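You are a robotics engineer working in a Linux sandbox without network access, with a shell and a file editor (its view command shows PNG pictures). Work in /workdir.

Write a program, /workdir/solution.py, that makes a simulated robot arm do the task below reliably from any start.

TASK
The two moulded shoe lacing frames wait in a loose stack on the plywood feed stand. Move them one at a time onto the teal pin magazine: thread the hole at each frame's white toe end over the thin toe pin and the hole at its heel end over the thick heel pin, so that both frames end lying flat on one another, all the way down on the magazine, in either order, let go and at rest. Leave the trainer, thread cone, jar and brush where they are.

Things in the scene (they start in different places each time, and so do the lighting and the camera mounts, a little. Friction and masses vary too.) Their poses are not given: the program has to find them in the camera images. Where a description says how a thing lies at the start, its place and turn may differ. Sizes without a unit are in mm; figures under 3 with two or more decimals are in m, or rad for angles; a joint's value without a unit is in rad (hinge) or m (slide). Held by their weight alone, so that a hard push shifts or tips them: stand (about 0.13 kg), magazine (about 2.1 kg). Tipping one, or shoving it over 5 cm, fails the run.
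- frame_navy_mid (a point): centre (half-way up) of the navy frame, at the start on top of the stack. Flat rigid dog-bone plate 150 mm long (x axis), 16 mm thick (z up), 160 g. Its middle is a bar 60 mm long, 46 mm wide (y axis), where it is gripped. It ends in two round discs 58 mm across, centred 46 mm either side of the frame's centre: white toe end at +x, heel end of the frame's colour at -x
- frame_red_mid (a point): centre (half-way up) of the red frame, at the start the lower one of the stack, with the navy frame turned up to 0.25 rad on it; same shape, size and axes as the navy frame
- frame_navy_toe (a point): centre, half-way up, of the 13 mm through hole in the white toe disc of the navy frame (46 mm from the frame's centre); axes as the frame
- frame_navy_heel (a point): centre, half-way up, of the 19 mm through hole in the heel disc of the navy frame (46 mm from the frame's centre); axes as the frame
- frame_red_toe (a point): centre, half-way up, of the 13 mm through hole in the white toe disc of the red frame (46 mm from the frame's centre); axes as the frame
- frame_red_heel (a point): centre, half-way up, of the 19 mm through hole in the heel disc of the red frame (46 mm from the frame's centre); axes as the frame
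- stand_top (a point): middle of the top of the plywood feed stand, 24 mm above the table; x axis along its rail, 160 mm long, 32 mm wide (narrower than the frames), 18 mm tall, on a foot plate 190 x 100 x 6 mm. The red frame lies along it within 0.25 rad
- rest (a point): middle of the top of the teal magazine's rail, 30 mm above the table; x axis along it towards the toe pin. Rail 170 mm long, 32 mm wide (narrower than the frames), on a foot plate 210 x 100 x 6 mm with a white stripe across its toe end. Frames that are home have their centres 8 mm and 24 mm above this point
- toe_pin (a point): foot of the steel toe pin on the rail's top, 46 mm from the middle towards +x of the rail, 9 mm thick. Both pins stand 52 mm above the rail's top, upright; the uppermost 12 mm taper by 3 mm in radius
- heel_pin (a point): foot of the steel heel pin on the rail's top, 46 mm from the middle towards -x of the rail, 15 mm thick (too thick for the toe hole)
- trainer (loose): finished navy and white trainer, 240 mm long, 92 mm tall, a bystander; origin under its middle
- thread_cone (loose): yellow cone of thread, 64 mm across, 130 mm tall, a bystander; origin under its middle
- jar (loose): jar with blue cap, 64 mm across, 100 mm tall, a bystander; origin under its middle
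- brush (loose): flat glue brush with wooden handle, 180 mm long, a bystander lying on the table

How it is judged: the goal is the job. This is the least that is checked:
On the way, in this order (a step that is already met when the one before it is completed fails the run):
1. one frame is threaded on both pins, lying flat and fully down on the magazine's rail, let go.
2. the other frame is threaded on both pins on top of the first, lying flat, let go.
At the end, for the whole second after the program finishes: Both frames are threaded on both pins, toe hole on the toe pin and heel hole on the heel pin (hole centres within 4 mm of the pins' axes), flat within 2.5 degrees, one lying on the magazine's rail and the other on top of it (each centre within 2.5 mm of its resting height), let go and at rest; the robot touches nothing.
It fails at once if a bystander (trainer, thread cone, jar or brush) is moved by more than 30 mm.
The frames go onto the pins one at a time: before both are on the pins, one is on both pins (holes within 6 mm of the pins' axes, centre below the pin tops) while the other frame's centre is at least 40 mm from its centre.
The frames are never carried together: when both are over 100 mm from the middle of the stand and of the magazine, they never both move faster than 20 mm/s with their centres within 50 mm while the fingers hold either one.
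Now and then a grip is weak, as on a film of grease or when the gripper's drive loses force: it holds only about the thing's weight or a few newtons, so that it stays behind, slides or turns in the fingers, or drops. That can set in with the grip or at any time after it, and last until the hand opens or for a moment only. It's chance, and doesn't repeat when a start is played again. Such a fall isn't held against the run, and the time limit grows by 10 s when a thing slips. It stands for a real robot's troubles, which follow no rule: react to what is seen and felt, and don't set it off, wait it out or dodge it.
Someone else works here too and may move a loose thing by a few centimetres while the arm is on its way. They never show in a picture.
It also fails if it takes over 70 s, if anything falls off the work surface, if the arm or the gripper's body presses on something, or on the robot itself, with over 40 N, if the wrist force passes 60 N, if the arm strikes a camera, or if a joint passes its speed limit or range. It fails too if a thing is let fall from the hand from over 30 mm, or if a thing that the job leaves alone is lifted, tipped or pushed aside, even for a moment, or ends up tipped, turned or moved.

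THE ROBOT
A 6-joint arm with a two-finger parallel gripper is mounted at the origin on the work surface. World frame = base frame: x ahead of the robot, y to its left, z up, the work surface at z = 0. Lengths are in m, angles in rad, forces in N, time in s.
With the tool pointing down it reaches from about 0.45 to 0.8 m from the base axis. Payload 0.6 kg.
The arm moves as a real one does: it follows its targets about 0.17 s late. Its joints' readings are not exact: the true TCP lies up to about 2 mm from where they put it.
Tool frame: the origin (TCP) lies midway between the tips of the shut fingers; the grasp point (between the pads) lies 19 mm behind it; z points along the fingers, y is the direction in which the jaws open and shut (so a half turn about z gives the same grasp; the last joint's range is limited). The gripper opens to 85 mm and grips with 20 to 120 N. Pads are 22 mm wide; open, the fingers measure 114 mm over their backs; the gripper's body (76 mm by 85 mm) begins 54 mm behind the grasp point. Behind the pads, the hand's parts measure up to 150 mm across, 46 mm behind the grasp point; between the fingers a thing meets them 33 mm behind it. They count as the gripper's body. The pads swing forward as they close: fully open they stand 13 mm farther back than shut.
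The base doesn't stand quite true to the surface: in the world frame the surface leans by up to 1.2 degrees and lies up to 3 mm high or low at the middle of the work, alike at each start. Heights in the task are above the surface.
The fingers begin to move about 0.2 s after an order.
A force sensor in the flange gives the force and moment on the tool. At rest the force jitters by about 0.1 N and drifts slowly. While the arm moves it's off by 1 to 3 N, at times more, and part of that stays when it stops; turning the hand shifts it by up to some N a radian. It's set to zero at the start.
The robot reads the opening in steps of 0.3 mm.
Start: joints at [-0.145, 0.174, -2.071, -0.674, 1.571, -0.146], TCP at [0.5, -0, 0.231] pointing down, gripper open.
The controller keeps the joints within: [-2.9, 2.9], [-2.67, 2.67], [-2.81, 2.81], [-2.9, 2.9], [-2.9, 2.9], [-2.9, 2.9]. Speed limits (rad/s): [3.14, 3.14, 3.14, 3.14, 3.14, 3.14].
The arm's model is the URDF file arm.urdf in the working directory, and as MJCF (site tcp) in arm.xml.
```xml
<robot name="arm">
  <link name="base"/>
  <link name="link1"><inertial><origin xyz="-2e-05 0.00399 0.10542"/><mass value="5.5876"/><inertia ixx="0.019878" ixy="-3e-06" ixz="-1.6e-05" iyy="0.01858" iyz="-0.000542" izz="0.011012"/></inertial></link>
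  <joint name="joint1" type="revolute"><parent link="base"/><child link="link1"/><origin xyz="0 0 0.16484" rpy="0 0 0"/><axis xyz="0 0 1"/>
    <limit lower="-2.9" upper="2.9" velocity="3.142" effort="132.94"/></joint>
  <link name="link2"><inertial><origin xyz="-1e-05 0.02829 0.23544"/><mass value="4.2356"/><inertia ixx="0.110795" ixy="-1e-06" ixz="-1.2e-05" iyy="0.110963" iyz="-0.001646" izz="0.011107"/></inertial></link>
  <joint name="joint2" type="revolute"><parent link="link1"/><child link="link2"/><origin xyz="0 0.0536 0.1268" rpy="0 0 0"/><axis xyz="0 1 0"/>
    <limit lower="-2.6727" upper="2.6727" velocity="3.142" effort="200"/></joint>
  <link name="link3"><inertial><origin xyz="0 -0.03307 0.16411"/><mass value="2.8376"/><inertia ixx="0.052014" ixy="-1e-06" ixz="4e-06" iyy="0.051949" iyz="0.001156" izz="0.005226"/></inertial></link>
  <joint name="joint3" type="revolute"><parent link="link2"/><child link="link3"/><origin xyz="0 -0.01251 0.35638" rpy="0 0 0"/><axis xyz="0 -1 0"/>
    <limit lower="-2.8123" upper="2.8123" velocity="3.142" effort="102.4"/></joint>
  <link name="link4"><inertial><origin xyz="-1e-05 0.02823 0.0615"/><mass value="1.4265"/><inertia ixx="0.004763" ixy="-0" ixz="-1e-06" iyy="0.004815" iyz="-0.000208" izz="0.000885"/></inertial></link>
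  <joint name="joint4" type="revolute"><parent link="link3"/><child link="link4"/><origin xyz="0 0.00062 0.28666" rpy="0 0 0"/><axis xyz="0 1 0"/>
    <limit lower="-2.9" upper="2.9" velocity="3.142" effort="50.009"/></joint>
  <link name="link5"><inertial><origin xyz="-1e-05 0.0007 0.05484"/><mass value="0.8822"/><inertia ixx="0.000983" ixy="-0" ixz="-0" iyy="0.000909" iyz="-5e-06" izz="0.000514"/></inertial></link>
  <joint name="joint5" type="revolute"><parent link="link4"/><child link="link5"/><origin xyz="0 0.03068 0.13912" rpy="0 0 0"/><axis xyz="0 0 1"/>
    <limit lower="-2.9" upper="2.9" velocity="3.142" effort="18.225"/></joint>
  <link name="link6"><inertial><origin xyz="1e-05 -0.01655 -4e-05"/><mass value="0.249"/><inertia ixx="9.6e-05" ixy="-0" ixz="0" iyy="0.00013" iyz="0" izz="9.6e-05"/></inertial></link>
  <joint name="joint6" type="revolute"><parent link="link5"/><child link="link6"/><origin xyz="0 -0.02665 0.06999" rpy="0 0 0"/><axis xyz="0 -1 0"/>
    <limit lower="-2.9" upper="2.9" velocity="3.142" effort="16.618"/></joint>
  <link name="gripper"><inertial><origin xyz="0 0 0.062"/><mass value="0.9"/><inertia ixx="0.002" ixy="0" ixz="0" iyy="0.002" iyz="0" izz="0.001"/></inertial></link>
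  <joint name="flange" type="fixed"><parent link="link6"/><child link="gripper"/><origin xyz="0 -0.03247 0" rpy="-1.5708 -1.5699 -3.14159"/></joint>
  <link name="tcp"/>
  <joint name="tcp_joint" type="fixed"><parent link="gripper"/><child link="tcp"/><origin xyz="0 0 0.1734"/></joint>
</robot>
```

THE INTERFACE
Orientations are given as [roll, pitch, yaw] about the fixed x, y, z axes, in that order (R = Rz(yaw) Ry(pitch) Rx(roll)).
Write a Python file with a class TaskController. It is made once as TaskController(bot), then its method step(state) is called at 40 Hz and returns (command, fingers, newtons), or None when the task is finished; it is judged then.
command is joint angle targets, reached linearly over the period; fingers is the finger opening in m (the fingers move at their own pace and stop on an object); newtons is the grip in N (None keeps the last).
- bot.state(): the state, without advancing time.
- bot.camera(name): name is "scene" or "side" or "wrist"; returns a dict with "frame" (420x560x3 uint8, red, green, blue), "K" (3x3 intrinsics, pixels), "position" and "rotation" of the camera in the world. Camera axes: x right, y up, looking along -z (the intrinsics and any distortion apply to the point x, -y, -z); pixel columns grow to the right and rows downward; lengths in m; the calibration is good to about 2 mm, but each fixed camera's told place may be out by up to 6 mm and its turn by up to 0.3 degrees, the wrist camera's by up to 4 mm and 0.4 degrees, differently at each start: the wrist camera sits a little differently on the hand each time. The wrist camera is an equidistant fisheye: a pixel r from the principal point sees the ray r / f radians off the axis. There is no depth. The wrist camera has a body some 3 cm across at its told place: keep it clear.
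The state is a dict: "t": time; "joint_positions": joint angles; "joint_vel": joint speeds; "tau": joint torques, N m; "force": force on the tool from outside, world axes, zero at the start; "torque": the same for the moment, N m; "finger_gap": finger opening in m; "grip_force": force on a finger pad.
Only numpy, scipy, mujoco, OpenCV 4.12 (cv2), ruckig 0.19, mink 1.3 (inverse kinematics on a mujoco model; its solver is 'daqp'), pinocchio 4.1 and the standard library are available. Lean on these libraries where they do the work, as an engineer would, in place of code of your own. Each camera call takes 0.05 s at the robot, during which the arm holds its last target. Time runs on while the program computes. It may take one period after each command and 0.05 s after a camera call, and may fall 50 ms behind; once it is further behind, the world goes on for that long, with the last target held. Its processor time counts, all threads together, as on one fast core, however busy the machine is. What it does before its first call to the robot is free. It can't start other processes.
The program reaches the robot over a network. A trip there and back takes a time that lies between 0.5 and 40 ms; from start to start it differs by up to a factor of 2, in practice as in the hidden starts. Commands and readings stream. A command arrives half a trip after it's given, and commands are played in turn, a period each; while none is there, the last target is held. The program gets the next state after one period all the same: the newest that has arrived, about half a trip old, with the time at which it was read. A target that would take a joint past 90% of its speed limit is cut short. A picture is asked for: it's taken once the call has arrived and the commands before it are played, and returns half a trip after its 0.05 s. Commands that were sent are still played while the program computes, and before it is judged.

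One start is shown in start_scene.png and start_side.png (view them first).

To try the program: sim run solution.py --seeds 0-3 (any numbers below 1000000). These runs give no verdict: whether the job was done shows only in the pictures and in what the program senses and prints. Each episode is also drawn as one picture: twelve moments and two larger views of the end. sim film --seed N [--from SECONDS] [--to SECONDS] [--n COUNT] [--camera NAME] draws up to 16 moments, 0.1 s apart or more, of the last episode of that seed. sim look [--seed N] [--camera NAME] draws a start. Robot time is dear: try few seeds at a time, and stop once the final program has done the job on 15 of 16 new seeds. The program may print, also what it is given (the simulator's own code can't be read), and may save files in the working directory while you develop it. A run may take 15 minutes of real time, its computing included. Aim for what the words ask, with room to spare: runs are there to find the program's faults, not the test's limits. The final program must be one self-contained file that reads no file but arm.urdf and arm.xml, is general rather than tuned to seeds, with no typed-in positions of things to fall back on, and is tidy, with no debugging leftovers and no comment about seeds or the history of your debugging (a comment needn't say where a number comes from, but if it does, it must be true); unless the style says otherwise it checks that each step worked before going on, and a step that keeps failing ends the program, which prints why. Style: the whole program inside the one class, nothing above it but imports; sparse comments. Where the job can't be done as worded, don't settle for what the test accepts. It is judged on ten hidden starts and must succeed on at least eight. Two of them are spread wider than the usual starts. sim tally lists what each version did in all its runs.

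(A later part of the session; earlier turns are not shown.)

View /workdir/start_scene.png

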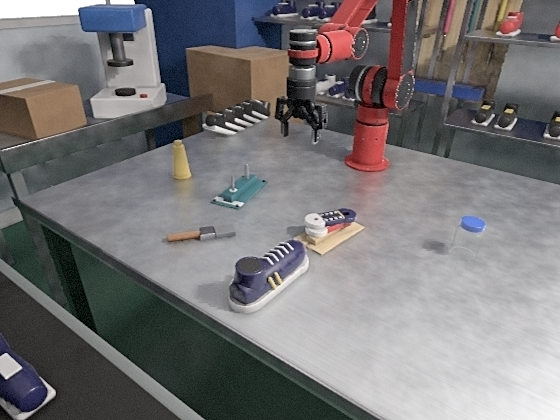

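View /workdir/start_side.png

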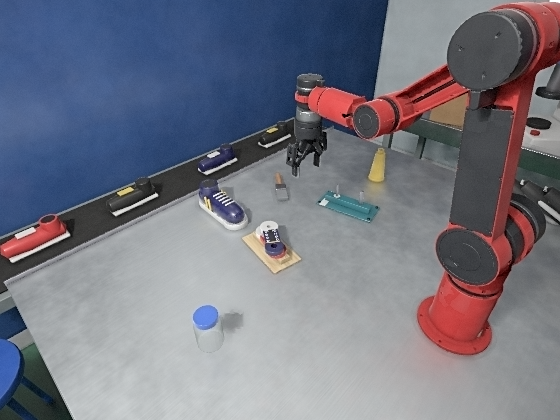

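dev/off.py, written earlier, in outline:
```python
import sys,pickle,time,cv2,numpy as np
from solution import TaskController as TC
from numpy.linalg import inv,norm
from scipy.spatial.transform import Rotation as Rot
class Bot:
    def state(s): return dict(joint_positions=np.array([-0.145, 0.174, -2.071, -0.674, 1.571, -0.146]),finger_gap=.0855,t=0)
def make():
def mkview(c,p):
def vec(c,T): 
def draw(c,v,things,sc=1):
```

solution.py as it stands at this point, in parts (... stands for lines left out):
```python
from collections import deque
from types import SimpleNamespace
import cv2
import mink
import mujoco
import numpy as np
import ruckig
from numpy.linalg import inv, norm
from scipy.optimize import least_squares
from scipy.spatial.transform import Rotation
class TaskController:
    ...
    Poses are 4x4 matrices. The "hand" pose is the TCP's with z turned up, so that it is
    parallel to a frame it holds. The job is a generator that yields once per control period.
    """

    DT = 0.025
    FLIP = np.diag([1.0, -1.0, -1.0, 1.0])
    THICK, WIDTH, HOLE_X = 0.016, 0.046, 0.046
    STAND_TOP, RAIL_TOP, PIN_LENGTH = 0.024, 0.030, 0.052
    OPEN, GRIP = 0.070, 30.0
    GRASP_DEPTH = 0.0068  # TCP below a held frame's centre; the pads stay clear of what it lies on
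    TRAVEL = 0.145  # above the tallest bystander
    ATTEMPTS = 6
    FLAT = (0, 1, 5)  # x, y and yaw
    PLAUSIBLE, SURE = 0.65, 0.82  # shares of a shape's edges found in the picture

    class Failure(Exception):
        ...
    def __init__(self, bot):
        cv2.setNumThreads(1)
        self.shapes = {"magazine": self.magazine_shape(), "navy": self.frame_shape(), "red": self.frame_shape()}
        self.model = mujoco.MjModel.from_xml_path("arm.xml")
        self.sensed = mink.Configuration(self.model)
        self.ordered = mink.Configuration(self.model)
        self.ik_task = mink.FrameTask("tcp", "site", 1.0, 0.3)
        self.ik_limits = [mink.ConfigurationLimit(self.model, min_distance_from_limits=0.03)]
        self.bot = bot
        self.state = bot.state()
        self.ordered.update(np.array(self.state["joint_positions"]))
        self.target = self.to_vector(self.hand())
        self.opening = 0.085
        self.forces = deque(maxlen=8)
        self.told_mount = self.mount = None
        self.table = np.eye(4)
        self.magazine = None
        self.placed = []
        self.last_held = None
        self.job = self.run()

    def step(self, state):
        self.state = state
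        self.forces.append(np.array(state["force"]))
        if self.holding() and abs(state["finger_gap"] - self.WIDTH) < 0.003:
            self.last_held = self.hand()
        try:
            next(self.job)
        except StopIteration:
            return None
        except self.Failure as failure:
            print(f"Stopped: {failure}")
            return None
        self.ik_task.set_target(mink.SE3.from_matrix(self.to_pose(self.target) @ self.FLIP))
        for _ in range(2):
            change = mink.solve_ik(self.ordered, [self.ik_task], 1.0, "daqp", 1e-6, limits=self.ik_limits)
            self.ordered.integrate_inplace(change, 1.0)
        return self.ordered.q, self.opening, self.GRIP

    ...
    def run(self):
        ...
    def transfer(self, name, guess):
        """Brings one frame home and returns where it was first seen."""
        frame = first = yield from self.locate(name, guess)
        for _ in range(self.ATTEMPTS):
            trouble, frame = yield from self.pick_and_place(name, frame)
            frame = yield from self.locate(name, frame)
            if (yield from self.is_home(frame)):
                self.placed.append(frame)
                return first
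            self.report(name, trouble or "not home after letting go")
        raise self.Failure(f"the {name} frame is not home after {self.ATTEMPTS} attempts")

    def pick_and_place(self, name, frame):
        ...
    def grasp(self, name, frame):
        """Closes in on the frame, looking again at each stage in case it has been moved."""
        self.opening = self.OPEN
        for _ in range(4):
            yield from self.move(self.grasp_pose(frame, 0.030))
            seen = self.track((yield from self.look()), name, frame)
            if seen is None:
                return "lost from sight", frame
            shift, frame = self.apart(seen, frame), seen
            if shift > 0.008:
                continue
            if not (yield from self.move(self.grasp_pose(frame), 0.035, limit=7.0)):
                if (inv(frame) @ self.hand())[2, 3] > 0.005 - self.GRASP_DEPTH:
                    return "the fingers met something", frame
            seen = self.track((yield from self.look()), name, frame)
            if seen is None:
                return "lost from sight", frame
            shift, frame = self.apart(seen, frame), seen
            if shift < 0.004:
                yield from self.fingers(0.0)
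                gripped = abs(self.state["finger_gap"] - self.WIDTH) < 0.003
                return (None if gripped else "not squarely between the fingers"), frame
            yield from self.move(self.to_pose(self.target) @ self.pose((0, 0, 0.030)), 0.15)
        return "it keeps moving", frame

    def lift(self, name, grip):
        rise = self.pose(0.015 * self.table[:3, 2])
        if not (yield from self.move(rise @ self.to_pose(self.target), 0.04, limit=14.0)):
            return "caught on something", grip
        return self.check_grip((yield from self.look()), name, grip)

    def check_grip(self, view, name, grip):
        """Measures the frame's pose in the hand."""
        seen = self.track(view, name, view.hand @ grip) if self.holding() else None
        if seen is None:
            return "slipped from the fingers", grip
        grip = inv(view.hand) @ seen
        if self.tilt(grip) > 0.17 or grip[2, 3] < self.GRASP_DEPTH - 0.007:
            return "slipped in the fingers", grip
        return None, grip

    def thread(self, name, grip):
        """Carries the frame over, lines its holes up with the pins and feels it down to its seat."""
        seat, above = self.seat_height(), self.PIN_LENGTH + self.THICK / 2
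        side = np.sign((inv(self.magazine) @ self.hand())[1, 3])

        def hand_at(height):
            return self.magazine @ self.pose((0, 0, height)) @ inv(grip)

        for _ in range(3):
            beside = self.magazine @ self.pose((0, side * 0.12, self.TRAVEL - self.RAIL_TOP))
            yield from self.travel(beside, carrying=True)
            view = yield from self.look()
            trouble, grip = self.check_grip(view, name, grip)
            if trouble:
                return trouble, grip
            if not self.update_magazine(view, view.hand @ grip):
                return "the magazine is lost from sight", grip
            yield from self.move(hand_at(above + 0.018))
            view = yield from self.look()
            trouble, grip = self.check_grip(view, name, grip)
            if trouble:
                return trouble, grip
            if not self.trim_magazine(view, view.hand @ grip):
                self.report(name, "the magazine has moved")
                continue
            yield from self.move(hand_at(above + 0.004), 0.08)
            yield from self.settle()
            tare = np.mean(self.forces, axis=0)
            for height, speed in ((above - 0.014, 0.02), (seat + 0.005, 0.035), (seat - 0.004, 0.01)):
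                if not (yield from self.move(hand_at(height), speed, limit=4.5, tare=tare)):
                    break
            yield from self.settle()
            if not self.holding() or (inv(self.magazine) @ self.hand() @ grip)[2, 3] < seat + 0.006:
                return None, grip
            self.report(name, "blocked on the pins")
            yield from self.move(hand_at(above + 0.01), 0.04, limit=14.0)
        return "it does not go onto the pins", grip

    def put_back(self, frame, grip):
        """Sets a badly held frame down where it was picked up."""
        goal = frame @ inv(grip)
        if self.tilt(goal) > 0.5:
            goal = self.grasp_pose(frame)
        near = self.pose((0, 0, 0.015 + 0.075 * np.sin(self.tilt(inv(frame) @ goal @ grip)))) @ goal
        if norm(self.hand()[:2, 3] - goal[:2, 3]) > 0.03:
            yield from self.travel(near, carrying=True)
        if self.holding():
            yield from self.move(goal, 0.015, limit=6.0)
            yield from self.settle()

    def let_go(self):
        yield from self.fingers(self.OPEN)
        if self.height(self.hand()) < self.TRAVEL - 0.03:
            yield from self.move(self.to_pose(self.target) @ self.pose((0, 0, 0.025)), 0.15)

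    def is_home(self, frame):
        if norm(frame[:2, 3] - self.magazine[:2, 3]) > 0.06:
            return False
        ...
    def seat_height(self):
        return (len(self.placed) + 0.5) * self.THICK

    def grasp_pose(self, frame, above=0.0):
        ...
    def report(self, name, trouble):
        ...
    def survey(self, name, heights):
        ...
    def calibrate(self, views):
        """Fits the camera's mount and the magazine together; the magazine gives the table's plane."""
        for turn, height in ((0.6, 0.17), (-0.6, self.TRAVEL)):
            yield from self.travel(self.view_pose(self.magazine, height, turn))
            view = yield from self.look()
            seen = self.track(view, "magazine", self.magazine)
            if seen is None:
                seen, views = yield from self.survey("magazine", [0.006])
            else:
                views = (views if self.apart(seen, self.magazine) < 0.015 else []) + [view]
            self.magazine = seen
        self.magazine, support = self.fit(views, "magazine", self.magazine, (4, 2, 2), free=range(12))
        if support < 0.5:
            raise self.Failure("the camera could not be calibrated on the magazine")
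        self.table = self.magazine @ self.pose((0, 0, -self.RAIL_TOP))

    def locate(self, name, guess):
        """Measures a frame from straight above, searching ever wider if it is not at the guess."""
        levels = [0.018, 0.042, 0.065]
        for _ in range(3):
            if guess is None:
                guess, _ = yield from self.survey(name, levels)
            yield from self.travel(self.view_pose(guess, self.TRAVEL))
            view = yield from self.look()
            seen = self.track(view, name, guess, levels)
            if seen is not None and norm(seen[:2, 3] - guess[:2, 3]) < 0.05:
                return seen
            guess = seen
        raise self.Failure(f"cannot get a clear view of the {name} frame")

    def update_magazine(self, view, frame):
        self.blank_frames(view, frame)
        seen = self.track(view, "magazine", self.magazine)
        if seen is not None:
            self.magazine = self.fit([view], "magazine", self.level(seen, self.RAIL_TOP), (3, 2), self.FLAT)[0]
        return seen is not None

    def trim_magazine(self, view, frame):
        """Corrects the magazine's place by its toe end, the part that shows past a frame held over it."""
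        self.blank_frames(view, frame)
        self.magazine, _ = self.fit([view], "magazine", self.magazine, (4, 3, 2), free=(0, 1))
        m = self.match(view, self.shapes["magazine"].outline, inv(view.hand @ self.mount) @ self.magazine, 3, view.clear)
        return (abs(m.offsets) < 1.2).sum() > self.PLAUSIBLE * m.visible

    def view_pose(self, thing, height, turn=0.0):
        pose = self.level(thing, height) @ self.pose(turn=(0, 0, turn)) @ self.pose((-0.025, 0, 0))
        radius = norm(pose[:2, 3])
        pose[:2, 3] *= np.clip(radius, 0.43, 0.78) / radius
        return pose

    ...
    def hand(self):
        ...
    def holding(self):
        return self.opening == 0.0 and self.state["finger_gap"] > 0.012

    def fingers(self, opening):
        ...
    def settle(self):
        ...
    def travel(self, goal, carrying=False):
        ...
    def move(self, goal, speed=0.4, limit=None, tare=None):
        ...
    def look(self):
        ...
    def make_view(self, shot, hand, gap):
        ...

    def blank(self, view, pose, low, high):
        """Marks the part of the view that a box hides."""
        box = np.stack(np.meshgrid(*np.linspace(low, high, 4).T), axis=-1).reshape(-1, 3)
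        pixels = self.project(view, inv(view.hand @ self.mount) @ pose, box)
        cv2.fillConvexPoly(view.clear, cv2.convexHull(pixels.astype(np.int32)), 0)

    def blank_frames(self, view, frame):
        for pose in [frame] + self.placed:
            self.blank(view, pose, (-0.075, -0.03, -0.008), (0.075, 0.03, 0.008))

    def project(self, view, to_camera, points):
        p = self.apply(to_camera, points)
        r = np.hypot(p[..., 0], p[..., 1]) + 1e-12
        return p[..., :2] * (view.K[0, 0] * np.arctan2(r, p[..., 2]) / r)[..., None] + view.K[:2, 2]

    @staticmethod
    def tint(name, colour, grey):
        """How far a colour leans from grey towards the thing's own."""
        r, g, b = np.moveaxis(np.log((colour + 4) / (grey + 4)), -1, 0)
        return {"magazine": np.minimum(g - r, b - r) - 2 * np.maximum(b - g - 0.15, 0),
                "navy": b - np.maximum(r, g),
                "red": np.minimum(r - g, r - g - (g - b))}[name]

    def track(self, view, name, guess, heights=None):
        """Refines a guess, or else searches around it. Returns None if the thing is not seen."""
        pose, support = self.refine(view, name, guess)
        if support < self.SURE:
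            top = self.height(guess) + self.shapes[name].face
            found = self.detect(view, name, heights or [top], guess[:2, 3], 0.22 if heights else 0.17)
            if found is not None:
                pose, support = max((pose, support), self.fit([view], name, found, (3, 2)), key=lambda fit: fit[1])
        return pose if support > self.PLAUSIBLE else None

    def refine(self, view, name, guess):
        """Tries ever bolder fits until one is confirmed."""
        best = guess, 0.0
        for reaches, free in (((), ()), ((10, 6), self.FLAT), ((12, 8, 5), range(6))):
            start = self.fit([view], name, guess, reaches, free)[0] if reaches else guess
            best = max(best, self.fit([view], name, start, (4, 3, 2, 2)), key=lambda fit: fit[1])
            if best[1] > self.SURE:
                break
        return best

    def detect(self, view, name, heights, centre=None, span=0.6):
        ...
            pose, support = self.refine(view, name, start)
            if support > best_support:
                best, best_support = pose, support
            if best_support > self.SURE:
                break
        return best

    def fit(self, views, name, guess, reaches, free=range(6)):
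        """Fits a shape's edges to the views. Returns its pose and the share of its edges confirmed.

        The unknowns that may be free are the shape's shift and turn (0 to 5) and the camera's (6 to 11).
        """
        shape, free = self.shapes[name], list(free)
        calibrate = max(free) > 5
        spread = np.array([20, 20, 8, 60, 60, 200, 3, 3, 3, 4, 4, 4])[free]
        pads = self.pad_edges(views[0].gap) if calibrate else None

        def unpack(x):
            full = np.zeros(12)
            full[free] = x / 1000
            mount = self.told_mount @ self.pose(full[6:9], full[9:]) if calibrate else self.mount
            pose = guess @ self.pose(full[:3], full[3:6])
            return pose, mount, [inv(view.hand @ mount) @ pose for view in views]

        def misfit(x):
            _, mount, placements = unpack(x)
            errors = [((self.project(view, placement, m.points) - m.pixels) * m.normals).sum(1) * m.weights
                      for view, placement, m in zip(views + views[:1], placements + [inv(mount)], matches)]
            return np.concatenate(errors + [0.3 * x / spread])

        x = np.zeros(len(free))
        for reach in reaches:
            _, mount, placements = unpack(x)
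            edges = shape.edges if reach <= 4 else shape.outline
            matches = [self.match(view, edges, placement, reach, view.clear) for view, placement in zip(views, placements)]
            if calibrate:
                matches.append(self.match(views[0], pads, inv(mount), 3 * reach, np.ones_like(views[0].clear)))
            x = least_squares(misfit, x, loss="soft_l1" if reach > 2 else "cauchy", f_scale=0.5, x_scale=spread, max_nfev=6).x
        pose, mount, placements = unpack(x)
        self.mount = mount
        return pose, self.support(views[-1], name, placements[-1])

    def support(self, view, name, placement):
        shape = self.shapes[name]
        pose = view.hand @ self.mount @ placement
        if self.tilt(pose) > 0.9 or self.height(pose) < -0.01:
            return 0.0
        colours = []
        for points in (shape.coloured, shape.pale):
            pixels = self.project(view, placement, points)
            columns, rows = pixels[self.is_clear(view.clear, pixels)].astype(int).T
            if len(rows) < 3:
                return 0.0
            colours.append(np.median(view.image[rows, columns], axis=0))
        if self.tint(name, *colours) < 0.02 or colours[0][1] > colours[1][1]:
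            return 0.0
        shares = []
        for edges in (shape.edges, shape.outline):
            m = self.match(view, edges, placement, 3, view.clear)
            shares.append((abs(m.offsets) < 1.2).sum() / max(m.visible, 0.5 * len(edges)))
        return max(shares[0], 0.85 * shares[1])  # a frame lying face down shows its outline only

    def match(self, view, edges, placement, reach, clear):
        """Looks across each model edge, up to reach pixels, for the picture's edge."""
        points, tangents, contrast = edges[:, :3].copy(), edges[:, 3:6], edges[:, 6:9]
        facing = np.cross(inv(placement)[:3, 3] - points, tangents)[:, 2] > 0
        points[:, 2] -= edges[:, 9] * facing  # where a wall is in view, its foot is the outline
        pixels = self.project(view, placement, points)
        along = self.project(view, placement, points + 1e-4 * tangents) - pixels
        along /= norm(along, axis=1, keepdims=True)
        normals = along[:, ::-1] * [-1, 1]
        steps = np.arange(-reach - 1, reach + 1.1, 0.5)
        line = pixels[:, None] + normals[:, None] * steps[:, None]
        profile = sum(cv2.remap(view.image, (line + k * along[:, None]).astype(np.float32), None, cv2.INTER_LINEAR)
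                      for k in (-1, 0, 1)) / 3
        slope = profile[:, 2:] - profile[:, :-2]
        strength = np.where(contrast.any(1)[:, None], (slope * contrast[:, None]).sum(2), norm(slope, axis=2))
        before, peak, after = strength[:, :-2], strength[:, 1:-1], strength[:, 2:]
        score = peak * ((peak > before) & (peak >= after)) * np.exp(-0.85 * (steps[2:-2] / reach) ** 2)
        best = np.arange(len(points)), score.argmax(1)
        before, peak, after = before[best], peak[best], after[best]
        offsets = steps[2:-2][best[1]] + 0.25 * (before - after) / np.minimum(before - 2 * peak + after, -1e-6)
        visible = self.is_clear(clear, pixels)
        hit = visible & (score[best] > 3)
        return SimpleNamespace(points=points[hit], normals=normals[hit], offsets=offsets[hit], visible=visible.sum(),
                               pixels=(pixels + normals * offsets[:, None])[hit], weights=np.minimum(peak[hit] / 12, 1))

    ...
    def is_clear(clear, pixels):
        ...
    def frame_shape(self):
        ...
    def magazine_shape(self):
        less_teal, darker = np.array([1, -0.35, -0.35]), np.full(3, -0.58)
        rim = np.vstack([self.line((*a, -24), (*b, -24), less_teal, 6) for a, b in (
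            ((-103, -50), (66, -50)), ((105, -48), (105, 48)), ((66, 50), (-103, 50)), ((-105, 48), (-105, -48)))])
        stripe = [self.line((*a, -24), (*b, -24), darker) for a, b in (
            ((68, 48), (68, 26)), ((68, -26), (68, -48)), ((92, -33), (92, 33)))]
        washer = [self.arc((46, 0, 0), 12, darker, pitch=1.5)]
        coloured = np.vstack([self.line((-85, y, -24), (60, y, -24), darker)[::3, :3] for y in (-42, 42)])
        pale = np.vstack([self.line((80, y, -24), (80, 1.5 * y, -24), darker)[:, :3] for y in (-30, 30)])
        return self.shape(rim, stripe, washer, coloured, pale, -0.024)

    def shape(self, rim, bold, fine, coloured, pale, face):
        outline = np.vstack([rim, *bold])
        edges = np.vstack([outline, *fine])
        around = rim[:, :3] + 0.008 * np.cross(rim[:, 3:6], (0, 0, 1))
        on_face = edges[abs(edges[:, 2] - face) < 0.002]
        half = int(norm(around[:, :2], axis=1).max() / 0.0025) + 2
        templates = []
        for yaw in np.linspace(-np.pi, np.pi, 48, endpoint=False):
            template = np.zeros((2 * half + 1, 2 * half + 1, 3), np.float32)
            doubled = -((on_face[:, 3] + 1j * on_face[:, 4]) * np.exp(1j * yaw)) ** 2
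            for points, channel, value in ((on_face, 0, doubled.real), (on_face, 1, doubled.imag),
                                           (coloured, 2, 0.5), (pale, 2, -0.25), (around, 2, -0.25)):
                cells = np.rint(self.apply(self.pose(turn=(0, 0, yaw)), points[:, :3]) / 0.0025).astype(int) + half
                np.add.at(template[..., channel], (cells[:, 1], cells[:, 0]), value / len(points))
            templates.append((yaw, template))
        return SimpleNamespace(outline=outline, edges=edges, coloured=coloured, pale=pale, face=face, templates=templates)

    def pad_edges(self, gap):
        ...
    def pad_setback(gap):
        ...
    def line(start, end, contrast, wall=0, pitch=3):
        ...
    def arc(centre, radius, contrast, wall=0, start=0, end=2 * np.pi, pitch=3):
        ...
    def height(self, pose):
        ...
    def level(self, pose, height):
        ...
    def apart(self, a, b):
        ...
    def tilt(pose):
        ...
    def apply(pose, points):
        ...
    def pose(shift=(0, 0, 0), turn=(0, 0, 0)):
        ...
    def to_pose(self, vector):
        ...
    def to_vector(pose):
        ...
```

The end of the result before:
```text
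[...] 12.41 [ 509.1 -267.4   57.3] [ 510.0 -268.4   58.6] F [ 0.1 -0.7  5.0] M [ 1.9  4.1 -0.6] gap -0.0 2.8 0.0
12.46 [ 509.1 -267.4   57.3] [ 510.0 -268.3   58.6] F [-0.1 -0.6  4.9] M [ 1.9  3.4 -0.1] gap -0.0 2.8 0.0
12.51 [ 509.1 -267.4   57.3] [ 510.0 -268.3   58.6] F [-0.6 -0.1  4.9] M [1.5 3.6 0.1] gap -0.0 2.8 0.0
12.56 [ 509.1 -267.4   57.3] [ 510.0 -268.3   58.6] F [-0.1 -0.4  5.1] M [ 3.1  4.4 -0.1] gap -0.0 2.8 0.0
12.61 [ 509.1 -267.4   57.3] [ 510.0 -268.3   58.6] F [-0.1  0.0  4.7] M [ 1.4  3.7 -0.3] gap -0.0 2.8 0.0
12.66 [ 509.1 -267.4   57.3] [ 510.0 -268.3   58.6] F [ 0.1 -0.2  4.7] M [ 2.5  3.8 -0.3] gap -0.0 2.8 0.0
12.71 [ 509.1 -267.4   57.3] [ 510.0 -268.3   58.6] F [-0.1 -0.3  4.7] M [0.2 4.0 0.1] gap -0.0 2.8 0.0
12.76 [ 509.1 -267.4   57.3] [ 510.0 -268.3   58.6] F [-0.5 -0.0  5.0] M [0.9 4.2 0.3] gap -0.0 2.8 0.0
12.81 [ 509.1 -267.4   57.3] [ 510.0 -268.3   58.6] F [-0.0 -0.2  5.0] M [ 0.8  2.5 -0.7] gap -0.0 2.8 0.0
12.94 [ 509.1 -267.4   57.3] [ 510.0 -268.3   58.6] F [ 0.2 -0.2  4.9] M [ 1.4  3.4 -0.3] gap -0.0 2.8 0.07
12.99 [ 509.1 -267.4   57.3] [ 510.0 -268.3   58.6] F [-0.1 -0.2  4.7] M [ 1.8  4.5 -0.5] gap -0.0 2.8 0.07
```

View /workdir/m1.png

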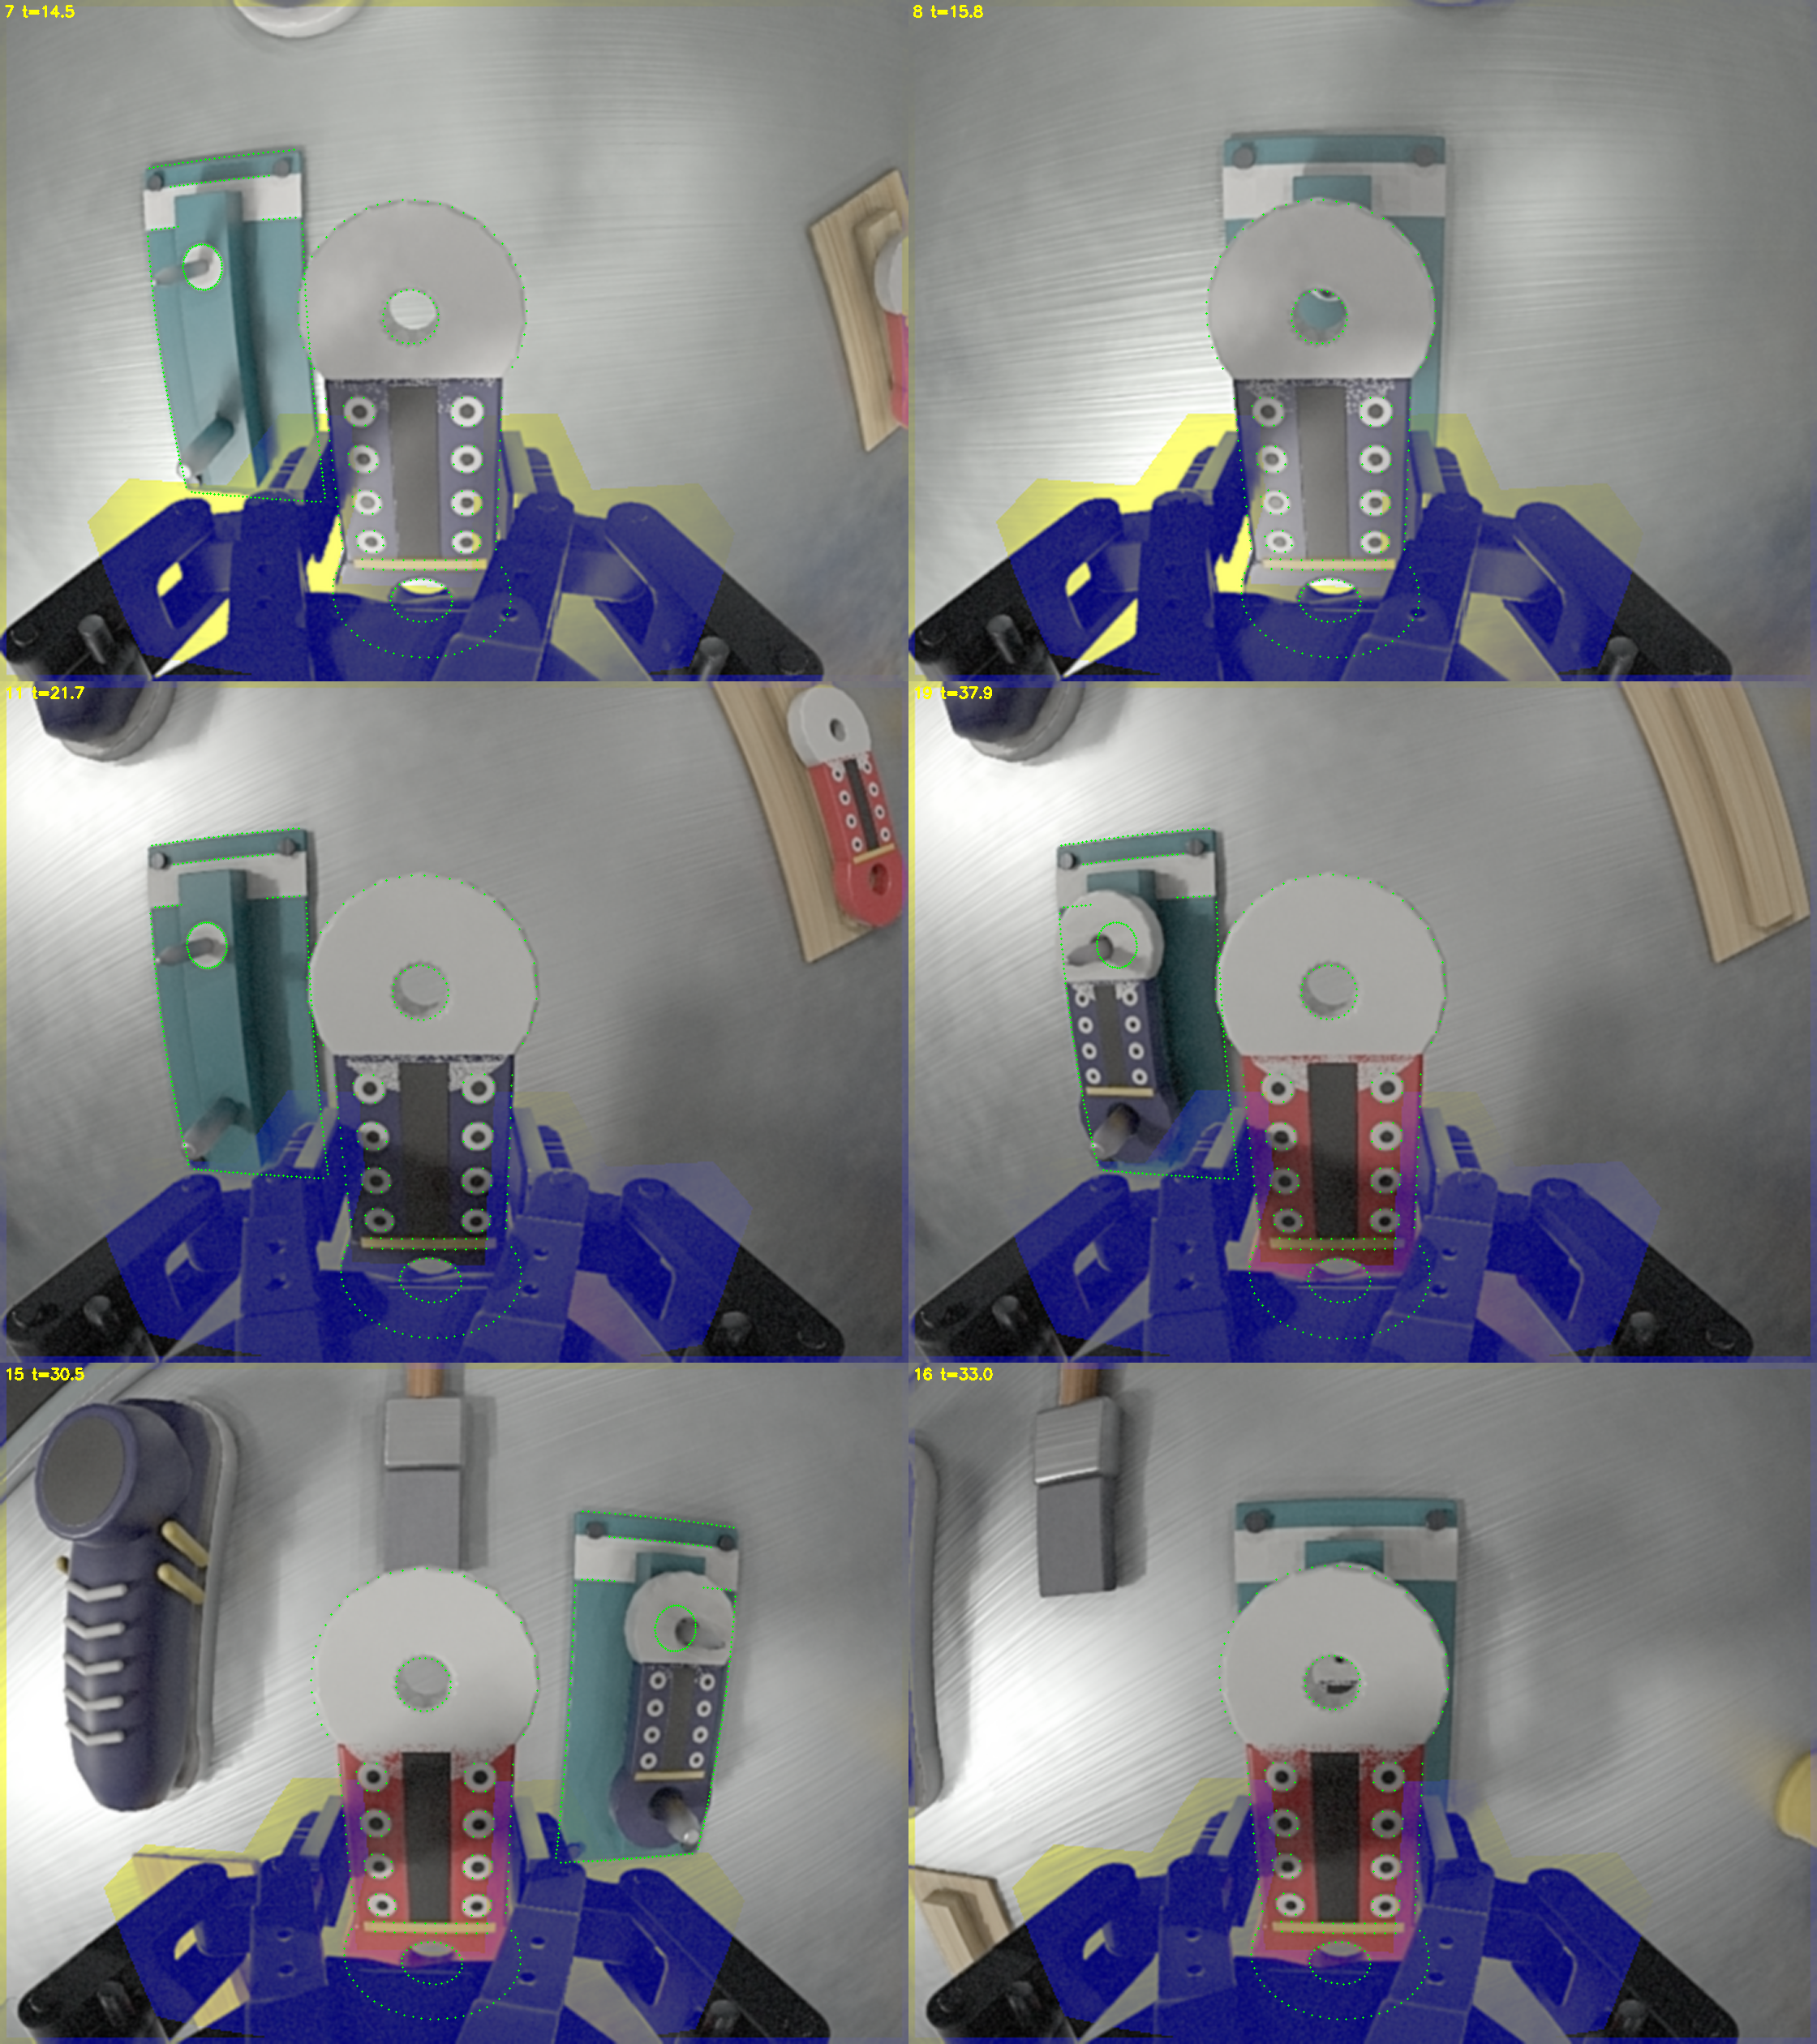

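```bash
cd /workdir; python - <<'E'
s=open('solution.py').read()
def rep(a,b):
    global s
    assert s.count(a)==1,a
    s=s.replace(a,b)
def between(a,b,new):
    global s
    i=s.index(a); j=s.index(b,i); s=s[:i]+new+s[j:]
rep("    OPEN, GRIP = 0.070, 30.0\n","    OPEN, SHUT, GRIP = 0.070, 0.030, 30.0\n")
rep("self.placed = []","self.placed = 0")
rep("self.placed.append(frame)","self.placed += 1")
rep("(len(self.placed) + 0.5)","(self.placed + 0.5)")
rep("self.fingers(0.0)","self.fingers(self.SHUT)")
rep('''self.opening == 0.0 and self.state["finger_gap"] > 0.012''','''self.opening == self.SHUT and self.state["finger_gap"] > self.SHUT + 0.006''')
rep("        if self.holding() and abs(state[\"finger_gap\"] - self.WIDTH) < 0.003:\n","        if self.holding():\n")
between("    def lift(self","    def thread(",'''    def lift(self, name, grip):
        """Raises the frame a little, so that a poor grip can still be mended on the spot."""
        rise = self.pose(0.020 * self.table[:3, 2])
        free = yield from self.move(rise @ self.to_pose(self.target), 0.05, limit=14.0)
        if not free:
            return "caught on something" if self.holding() else "stayed behind", grip
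        trouble, grip = self.check_grip((yield from self.look()), name, grip)
        if not trouble and (grip[2, 3] < self.GRASP_DEPTH - 0.005 or self.state["grip_force"] < self.GRIP / 2):
            trouble = "held too weakly"
        return trouble, grip

    def check_grip(self, view, name, grip):
        """Measures the frame's pose in the hand."""
        if not self.holding():
            return "slipped from the fingers", grip
        seen, support = self.refine(view, name, view.hand @ grip)
        if support < self.PLAUSIBLE:
            return "out of place in the fingers", grip
        grip = inv(view.hand) @ seen
        return ("turned in the fingers" if self.tilt(grip) > 0.17 else None), grip

''')
between("        for _ in range(3):\n            beside","            yield from self.move(hand_at(above + 0.018))",'''        for _ in range(3):
            beside = self.magazine @ self.pose((-0.015, side * 0.14, self.TRAVEL - self.RAIL_TOP))
            yield from self.travel(beside, carrying=True)
            view = yield from self.look()
            trouble, grip = self.check_grip(view, name, grip)
            if trouble:
                return trouble, grip
            if not self.update_magazine(view, view.hand @ grip):
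                side = -side
''')
rep('''                self.report(name, "the magazine has moved")
''','''                self.report(name, "the magazine is not under it")
''')
between("    def put_back(","    def let_go",'''    def put_back(self, frame, grip):
        """Sets a badly held frame down where it was picked up."""
        goal = frame @ inv(grip)
        if self.tilt(goal) > 0.5:
            goal = self.grasp_pose(frame)
        if norm(self.hand()[:2, 3] - goal[:2, 3]) > 0.03:
            yield from self.travel(self.pose((0, 0, max(self.TRAVEL - self.height(goal), 0))) @ goal, carrying=True)
            yield from self.settle()
            if self.holding():
                yield from self.move(self.pose((0, 0, 0.012)) @ goal, 0.06, limit=6.0)
        if self.holding():
            yield from self.move(goal, 0.025, limit=10.0)
            yield from self.settle()

''')
between("        for turn, height in ((0.6","        self.magazine, support = self.fit(views",'''        for count, (turn, height) in enumerate(2 * [(0.6, 0.17), (-0.6, self.TRAVEL)]):
            yield from self.travel(self.view_pose(self.magazine, height, turn))
            view = yield from self.look()
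            seen = self.track(view, "magazine", self.magazine)
            if seen is None:
                seen, views = yield from self.survey("magazine", [0.006])
            else:
                views = (views if self.apart(seen, self.magazine) < 0.012 else []) + [view]
            self.magazine = seen
            if count and len(views) > 1:
                break
''')
rep('''        self.blank_frames(view, frame)
        seen = self.track(view, "magazine", self.magazine)
''','''        self.blank(view, frame, *self.FRAME_BOX)
        seen = self.track(view, "magazine", self.magazine)
''')
between("        self.blank_frames(view, frame)\n        self.magazine, _","    def view_pose",'''        self.blank(view, frame, *self.FRAME_BOX)
        pose, _ = self.fit([view], "magazine", self.magazine, (5, 3, 2), free=(0, 1))
        m = self.match(view, "magazine", self.shapes["magazine"].edges, inv(view.hand @ self.mount) @ pose, 3)
        lengthwise = abs(m.normals[:, 0]) > abs(m.normals[:, 1])
        close = abs(m.offsets) < 1.2
        found = close.sum() > self.PLAUSIBLE * m.visible and (close & lengthwise).sum() >= 5
        if found:
            self.magazine = pose
        return found

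''')
between("    def blank_frames","    def project(self","")
rep("    STAND_TOP,","    FRAME_BOX = (-0.075, -0.029, -0.008), (0.075, 0.029, 0.008)\n    STAND_TOP,")
rep('''np.minimum(r - g, r - g - (g - b))''','''np.minimum(r - b, r + b - 2 * g)''')
between("        colours = []\n","        shares = []",'''        colours = []
        for points in (shape.coloured, shape.pale):
            pixels = self.project(view, placement, points)
            columns, rows = pixels[self.is_clear(view.clear, pixels)].astype(int).T
            if len(rows) > 2:
                colours.append(np.median(view.image[rows, columns], axis=0))
        if len(colours) == 2 and self.tint(name, *colours) < -0.05:
            return 0.0
''')
rep("self.match(view, edges, placement, 3, view.clear)","self.match(view, name, edges, placement, 3)")
rep("0.5 * len(edges)","0.4 * len(edges)")
rep('''matches = [self.match(view, edges, placement, reach, view.clear) for view, placement in zip(views, placements)]
            if calibrate:
                matches.append(self.match(views[0], pads, inv(mount), 3 * reach, np.ones_like(views[0].clear)))''',
'''matches = [self.match(view, name, edges, placement, reach) for view, placement in zip(views, placements)]
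            if calibrate:
                matches += [self.match(view, "pads", self.pad_edges(view.gap), inv(mount), 3 * reach) for view in views]''')
rep("        pads = self.pad_edges(views[0].gap) if calibrate else None\n","")
rep("zip(views + views[:1], placements + [inv(mount)], matches)","zip(2 * views, placements + len(views) * [inv(mount)], matches)")
rep("def match(self, view, edges, placement, reach, clear):","def match(self, view, name, edges, placement, reach):")
rep('''        facing = np.cross(inv(placement)[:3, 3] - points, tangents)[:, 2] > 0
''','''        sight = inv(placement)[:3, 3] - points
        facing = np.cross(sight, tangents)[:, 2] > 0
''')
rep('''        visible = self.is_clear(clear, pixels)
''','''        visible = self.is_clear(view.clear, pixels) | (name == "pads")
        if name == "magazine" and self.placed:
            for level in (0, self.placed * self.THICK):
                crossing = points + sight * (level - points[:, 2:]) / sight[:, 2:]
                visible &= (abs(crossing[:, :2]) > self.FRAME_BOX[1][:2]).any(1)
''')
open('solution.py','w').write(s)
s=open('dev/tail.py').read()
rep("    def update_magazine",'''    def check_grip(s,view,name,grip):
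        r=super().check_grip(view,name,grip); T=view.hand@r[1]; s.fits.append((view.i,name,view.hand@grip,T))
        print(f"{s.state['t']:.1f} #{view.i} grip",s.v6(r[1]),r[0],round(s.support(view,name,inv(view.hand@s.mount)@T),2),round(s.state['grip_force'])); return r
    def update_magazine''')
open('dev/tail.py','w').write(s)
E
cat > dev/replay.py <<'E'
import sys; sys.path.insert(0,'dev')
from off import *
c=make()
for f in sys.argv[1:]:
    pics,log,fits=pickle.load(open(f,'rb')); out=[]; red=False; held=None
    for i,n,g,T in fits:
        p=pics[i]; c.mount=p['mount']; c.table=p['table']; v=mkview(c,p); red|=n=='red'; c.placed=int(red)
        if n=='magazine' and i>2 and held is not None: c.blank(v,held,*c.FRAME_BOX)
        t=time.process_time(); R=c.track(v,n,g,[.018,.042,.065] if n!='magazine' else None); t=time.process_time()-t
        if n!='magazine': held=R
        out.append(f"{i}{n[0]}:"+('NONE' if R is None else f"{c.support(v,n,inv(v.hand@c.mount)@R):.2f}"+('' if T is None or c.apart(R,T)<.001 else f'(d{c.apart(R,T)*1e3:.1f})'))+('*' if t>.2 else ''))
    c.mount=c.told_mount; c.table=np.eye(4); c.placed=0; v=mkview(c,pics[0]); T=c.detect(v,'navy',[.056])
    print(f,' '.join(out),'survey',vec(c,T))
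E
OMP_NUM_THREADS=1 python dev/replay.py data/r_[4-8].pkl
```

```text
data/r_4.pkl 1m:1.00 2m:1.00 3n:0.97 4n:0.95 5n:0.95 6n:0.93 7n:0.91 7m:0.98 8n:0.88 9n:0.88 10m:1.00 11r:0.98 12r:0.89 13r:0.89 14r:0.89 15r:0.92 15m:0.87(d3.5) 16r:0.85 17r:0.97 18m:1.00 survey [493.53 192.03  40.75  -0.02   1.46  -6.28]
data/r_5.pkl 1m:1.00 2m:1.00 3n:0.95 4n:0.92 5n:0.90 6n:0.87 7n:0.83 7m:0.98 8n:0.92 9n:0.91 10m:1.00 11r:0.98* 12r:0.97 13r:0.92 14r:0.89 15r:0.85 15m:0.94 16r:0.85 17r:0.91 18m:1.00 survey [569.6  135.01  37.22   1.1    1.52 -12.21]
data/r_6.pkl 1m:0.99* 2m:1.00 3n:0.96 4n:0.95 5n:0.97 6n:0.95 7n:0.88 7m:0.99 8n:0.91 9n:0.90 10m:0.99 11r:0.92* 12r:0.98 13r:0.96 14r:0.96 15r:0.83 15m:1.00 16r:0.87 17r:0.96 18m:0.99 survey [569.41 156.86  37.97   0.94   0.48 -12.1 ]
data/r_7.pkl 1m:0.99* 2m:0.98 3n:0.96 4n:0.93 5n:0.95 7n:0.94 8n:0.91 9n:0.91 10n:0.94 11n:0.84 11m:0.94 12n:0.95 13n:0.92 14m:1.00 15r:0.95 16r:0.95 17r:0.88 18r:0.97 19r:0.85 19m:0.73* 20r:0.98 21r:0.93 22r:0.89 23r:0.95 24r:0.86 24m:0.74* 25r:0.98 26r:0.94 27r:0.89 28r:0.95 29r:0.87 29m:NONE* 30r:0.98 31r:0.93 32r:0.89 33r:0.96 34r:0.85 34m:NONE* survey [ 506.87 -269.65   47.71    0.35   -0.97   -2.77]
data/r_8.pkl 1m:0.96 2m:0.99 3n:0.97 4n:0.94 5n:0.90 6n:0.88 7n:0.84 7m:0.93 8n:0.94 9n:0.96 10n:0.95 11n:0.92 13n:0.97 14n:0.96 15n:0.92 16n:0.87 17n:0.85 17m:0.95 18n:0.94 19n:0.97 20n:0.95 21n:0.92 22n:0.94* 23n:0.97 24n:0.96 25n:0.91 26n:0.89 27n:0.84 27m:0.95 28n:0.94 29n:0.97 30n:0.96 31n:0.94 32n:0.87 33n:0.85 33m:0.94 34n:0.92 35n:0.97 survey [ 471.38 -311.43   44.26   -0.57    0.28   10.4 ]
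```

```bash
cd /workdir; python - <<'E'
s=open('solution.py').read()
def rep(a,b):
    global s
    assert s.count(a)==1,a
    s=s.replace(a,b)
def between(a,b,new):
    global s
    i=s.index(a); j=s.index(b,i); s=s[:i]+new+s[j:]
rep("self.magazine = self.fit([view], \"magazine\", self.level(seen, self.RAIL_TOP), (3, 2), self.FLAT)[0]","self.magazine = seen")
rep("        self.table = self.magazine @ self.pose((0, 0, -self.RAIL_TOP))\n","        self.table = self.magazine @ self.pose((0, 0, -self.RAIL_TOP))\n        self.shapes[\"magazine\"].free = self.FLAT\n")
rep('''        best = guess, 0.0
        for reaches, free in (((), ()), ((10, 6), self.FLAT), ((12, 8, 5), range(6))):
            start = self.fit([view], name, guess, reaches, free)[0] if reaches else guess
            best = max(best, self.fit([view], name, start, (4, 3, 2, 2)), key=lambda fit: fit[1])''','''        best, free = (guess, 0.0), self.shapes[name].free
        for reaches, first_free in (((), ()), ((10, 6), self.FLAT), ((12, 8, 5), free)):
            start = self.fit([view], name, guess, reaches, first_free)[0] if reaches else guess
            best = max(best, self.fit([view], name, start, (4, 3, 2, 2), free), key=lambda fit: fit[1])''')
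rep("self.fit([view], name, found, (3, 2))","self.refine(view, name, found)")
rep("reaches, free=range(6)):","reaches, free):")
rep("return SimpleNamespace(outline=outline, edges=edges, coloured=coloured, pale=pale, face=face, templates=templates)","return SimpleNamespace(outline=outline, edges=edges, coloured=coloured, pale=pale, face=face,\n                               templates=templates, free=range(6))")
rep('''        washer = [self.arc((46, 0, 0), 12, darker, pitch=1.5)]
''','''        corners = [self.line((*a, -24), (*b, -24), less_teal, 6, pitch=1.5) for a, b in (
            ((94, -50), (103, -50)), ((103, 50), (94, 50)))]
        rail_end = [self.line((*a, 0), (*b, 0), -darker, 24, pitch=1.5) for a, b in (
            ((72, -16), (83, -16)), ((83, 16), (72, 16)))]
        washer = [self.arc((46, 0, 0), 12, darker, pitch=1.5)]
''')
rep("self.shape(rim, stripe, washer,","self.shape(rim, stripe, corners + rail_end + washer,")
rep("(close & lengthwise).sum() >= 5","(close & lengthwise).sum() >= 10")
open('solution.py','w').write(s)
E
sed -i "s/        if n=='magazine' and i>2 and held/        c.shapes['magazine'].free=c.FLAT if i>2 else range(6)\n&/" dev/replay.py
OMP_NUM_THREADS=1 python dev/replay.py data/r_[4-8].pkl | tr ' ' '\n' | grep 'm:\|data' | tr '\n' ' '
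cat > dev/t2.py <<'E'
import sys; sys.path.insert(0,'dev')
from off import *
c=make(); c.shapes['magazine'].free=c.FLAT
for f,i,pl in ((4,8,0),(4,16,1),(5,8,0),(5,16,1),(6,8,0),(6,16,1),(7,12,0),(8,8,0)):
    pics,log,fits=pickle.load(open(f'data/r_{f}.pkl','rb')); p=pics[i]; c.mount=p['mount']; c.table=p['table']; c.placed=pl; res=[]
    for d in ((0,0,0),(.002,.002,0),(0,.004,0),(0,.008,0),(0,-.02,0),(0,.034,0),(.013,0,0),(-.02,0,0)):
        v=mkview(c,p); c.magazine=p['magazine']@c.pose(d); r=c.trim_magazine(v,v.hand@c.pose((0,0,.0065)))
        m=c.match(v,'magazine',c.shapes['magazine'].edges,inv(v.hand@c.mount)@c.magazine,3); cl=abs(m.offsets)<1.2
        res.append((bool(r),(inv(p['magazine'])@c.magazine)[:2,3].round(4)*1e3,int(cl.sum()),int(m.visible),int((cl&(abs(m.normals[:,0])>.7)).sum())) if r else False)
    print(f,i,res)
E
echo; python dev/t2.py
```

```text
data/r_4.pkl 1m:0.99 2m:0.99 7m:0.94(d1.3) 10m:1.00(d2.3) 15m:0.99(d6.8) 18m:1.00(d2.1) data/r_5.pkl 1m:1.00 2m:1.00 7m:0.98(d2.0) 10m:1.00(d2.2) 15m:0.97(d3.8) 18m:1.00(d2.1) data/r_6.pkl 1m:0.99* 2m:1.00 7m:0.97 10m:0.99(d1.9) 15m:1.00 18m:0.99(d1.8) data/r_7.pkl 1m:0.97* 2m:0.97 11m:0.95(d1.6) 14m:0.99(d2.3) 19m:NONE* 24m:NONE* 29m:NONE* 34m:NONE* data/r_8.pkl 1m:0.97 2m:0.99 7m:0.93(d2.5) 17m:0.95(d3.2) 27m:0.94(d2.3) 33m:0.95(d2.8) 
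4 8 [(True, array([-0.3,  0.7]), 106, 106, 52), (True, array([-0.3,  0.7]), 106, 106, 52), False, (True, array([-0.3, -2.8]), 94, 107, 39), False, False, False, False]
4 16 [(True, array([-0.3,  1. ]), 105, 105, 51), (True, array([-0.3,  1. ]), 106, 106, 52), False, False, False, False, False, False]
5 8 [(True, array([-0.2,  0.7]), 102, 102, 48), (True, array([-0.2,  0.7]), 102, 102, 48), (True, array([-0.2,  0.7]), 102, 102, 48), (True, array([-0.2,  0.7]), 102, 102, 48), False, False, False, False]
5 16 [(True, array([-0.3,  1. ]), 104, 104, 50), (True, array([-0.3,  1. ]), 104, 104, 50), (True, array([-0.3,  1. ]), 104, 104, 50), (True, array([-0.3,  1. ]), 104, 104, 50), False, False, False, False]
6 8 [(True, array([0.1, 0.8]), 107, 107, 53), (True, array([0.1, 0.8]), 107, 107, 53), (True, array([0.1, 0.8]), 107, 107, 53), False, False, False, False, False]
6 16 [(True, array([0.1, 1.1]), 108, 108, 54), (True, array([0.1, 1.1]), 108, 108, 54), False, False, False, False, False, False]
7 12 [(True, array([ 0.3, -0.5]), 104, 104, 50), (True, array([ 0.3, -0.5]), 104, 104, 50), False, (True, array([ 0.3, -3.5]), 80, 105, 26), False, False, False, False]
8 8 [(True, array([-0.1, -0.1]), 103, 105, 49), (True, array([-0.1, -0.1]), 102, 105, 48), False, False, False, False, False, False]
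```

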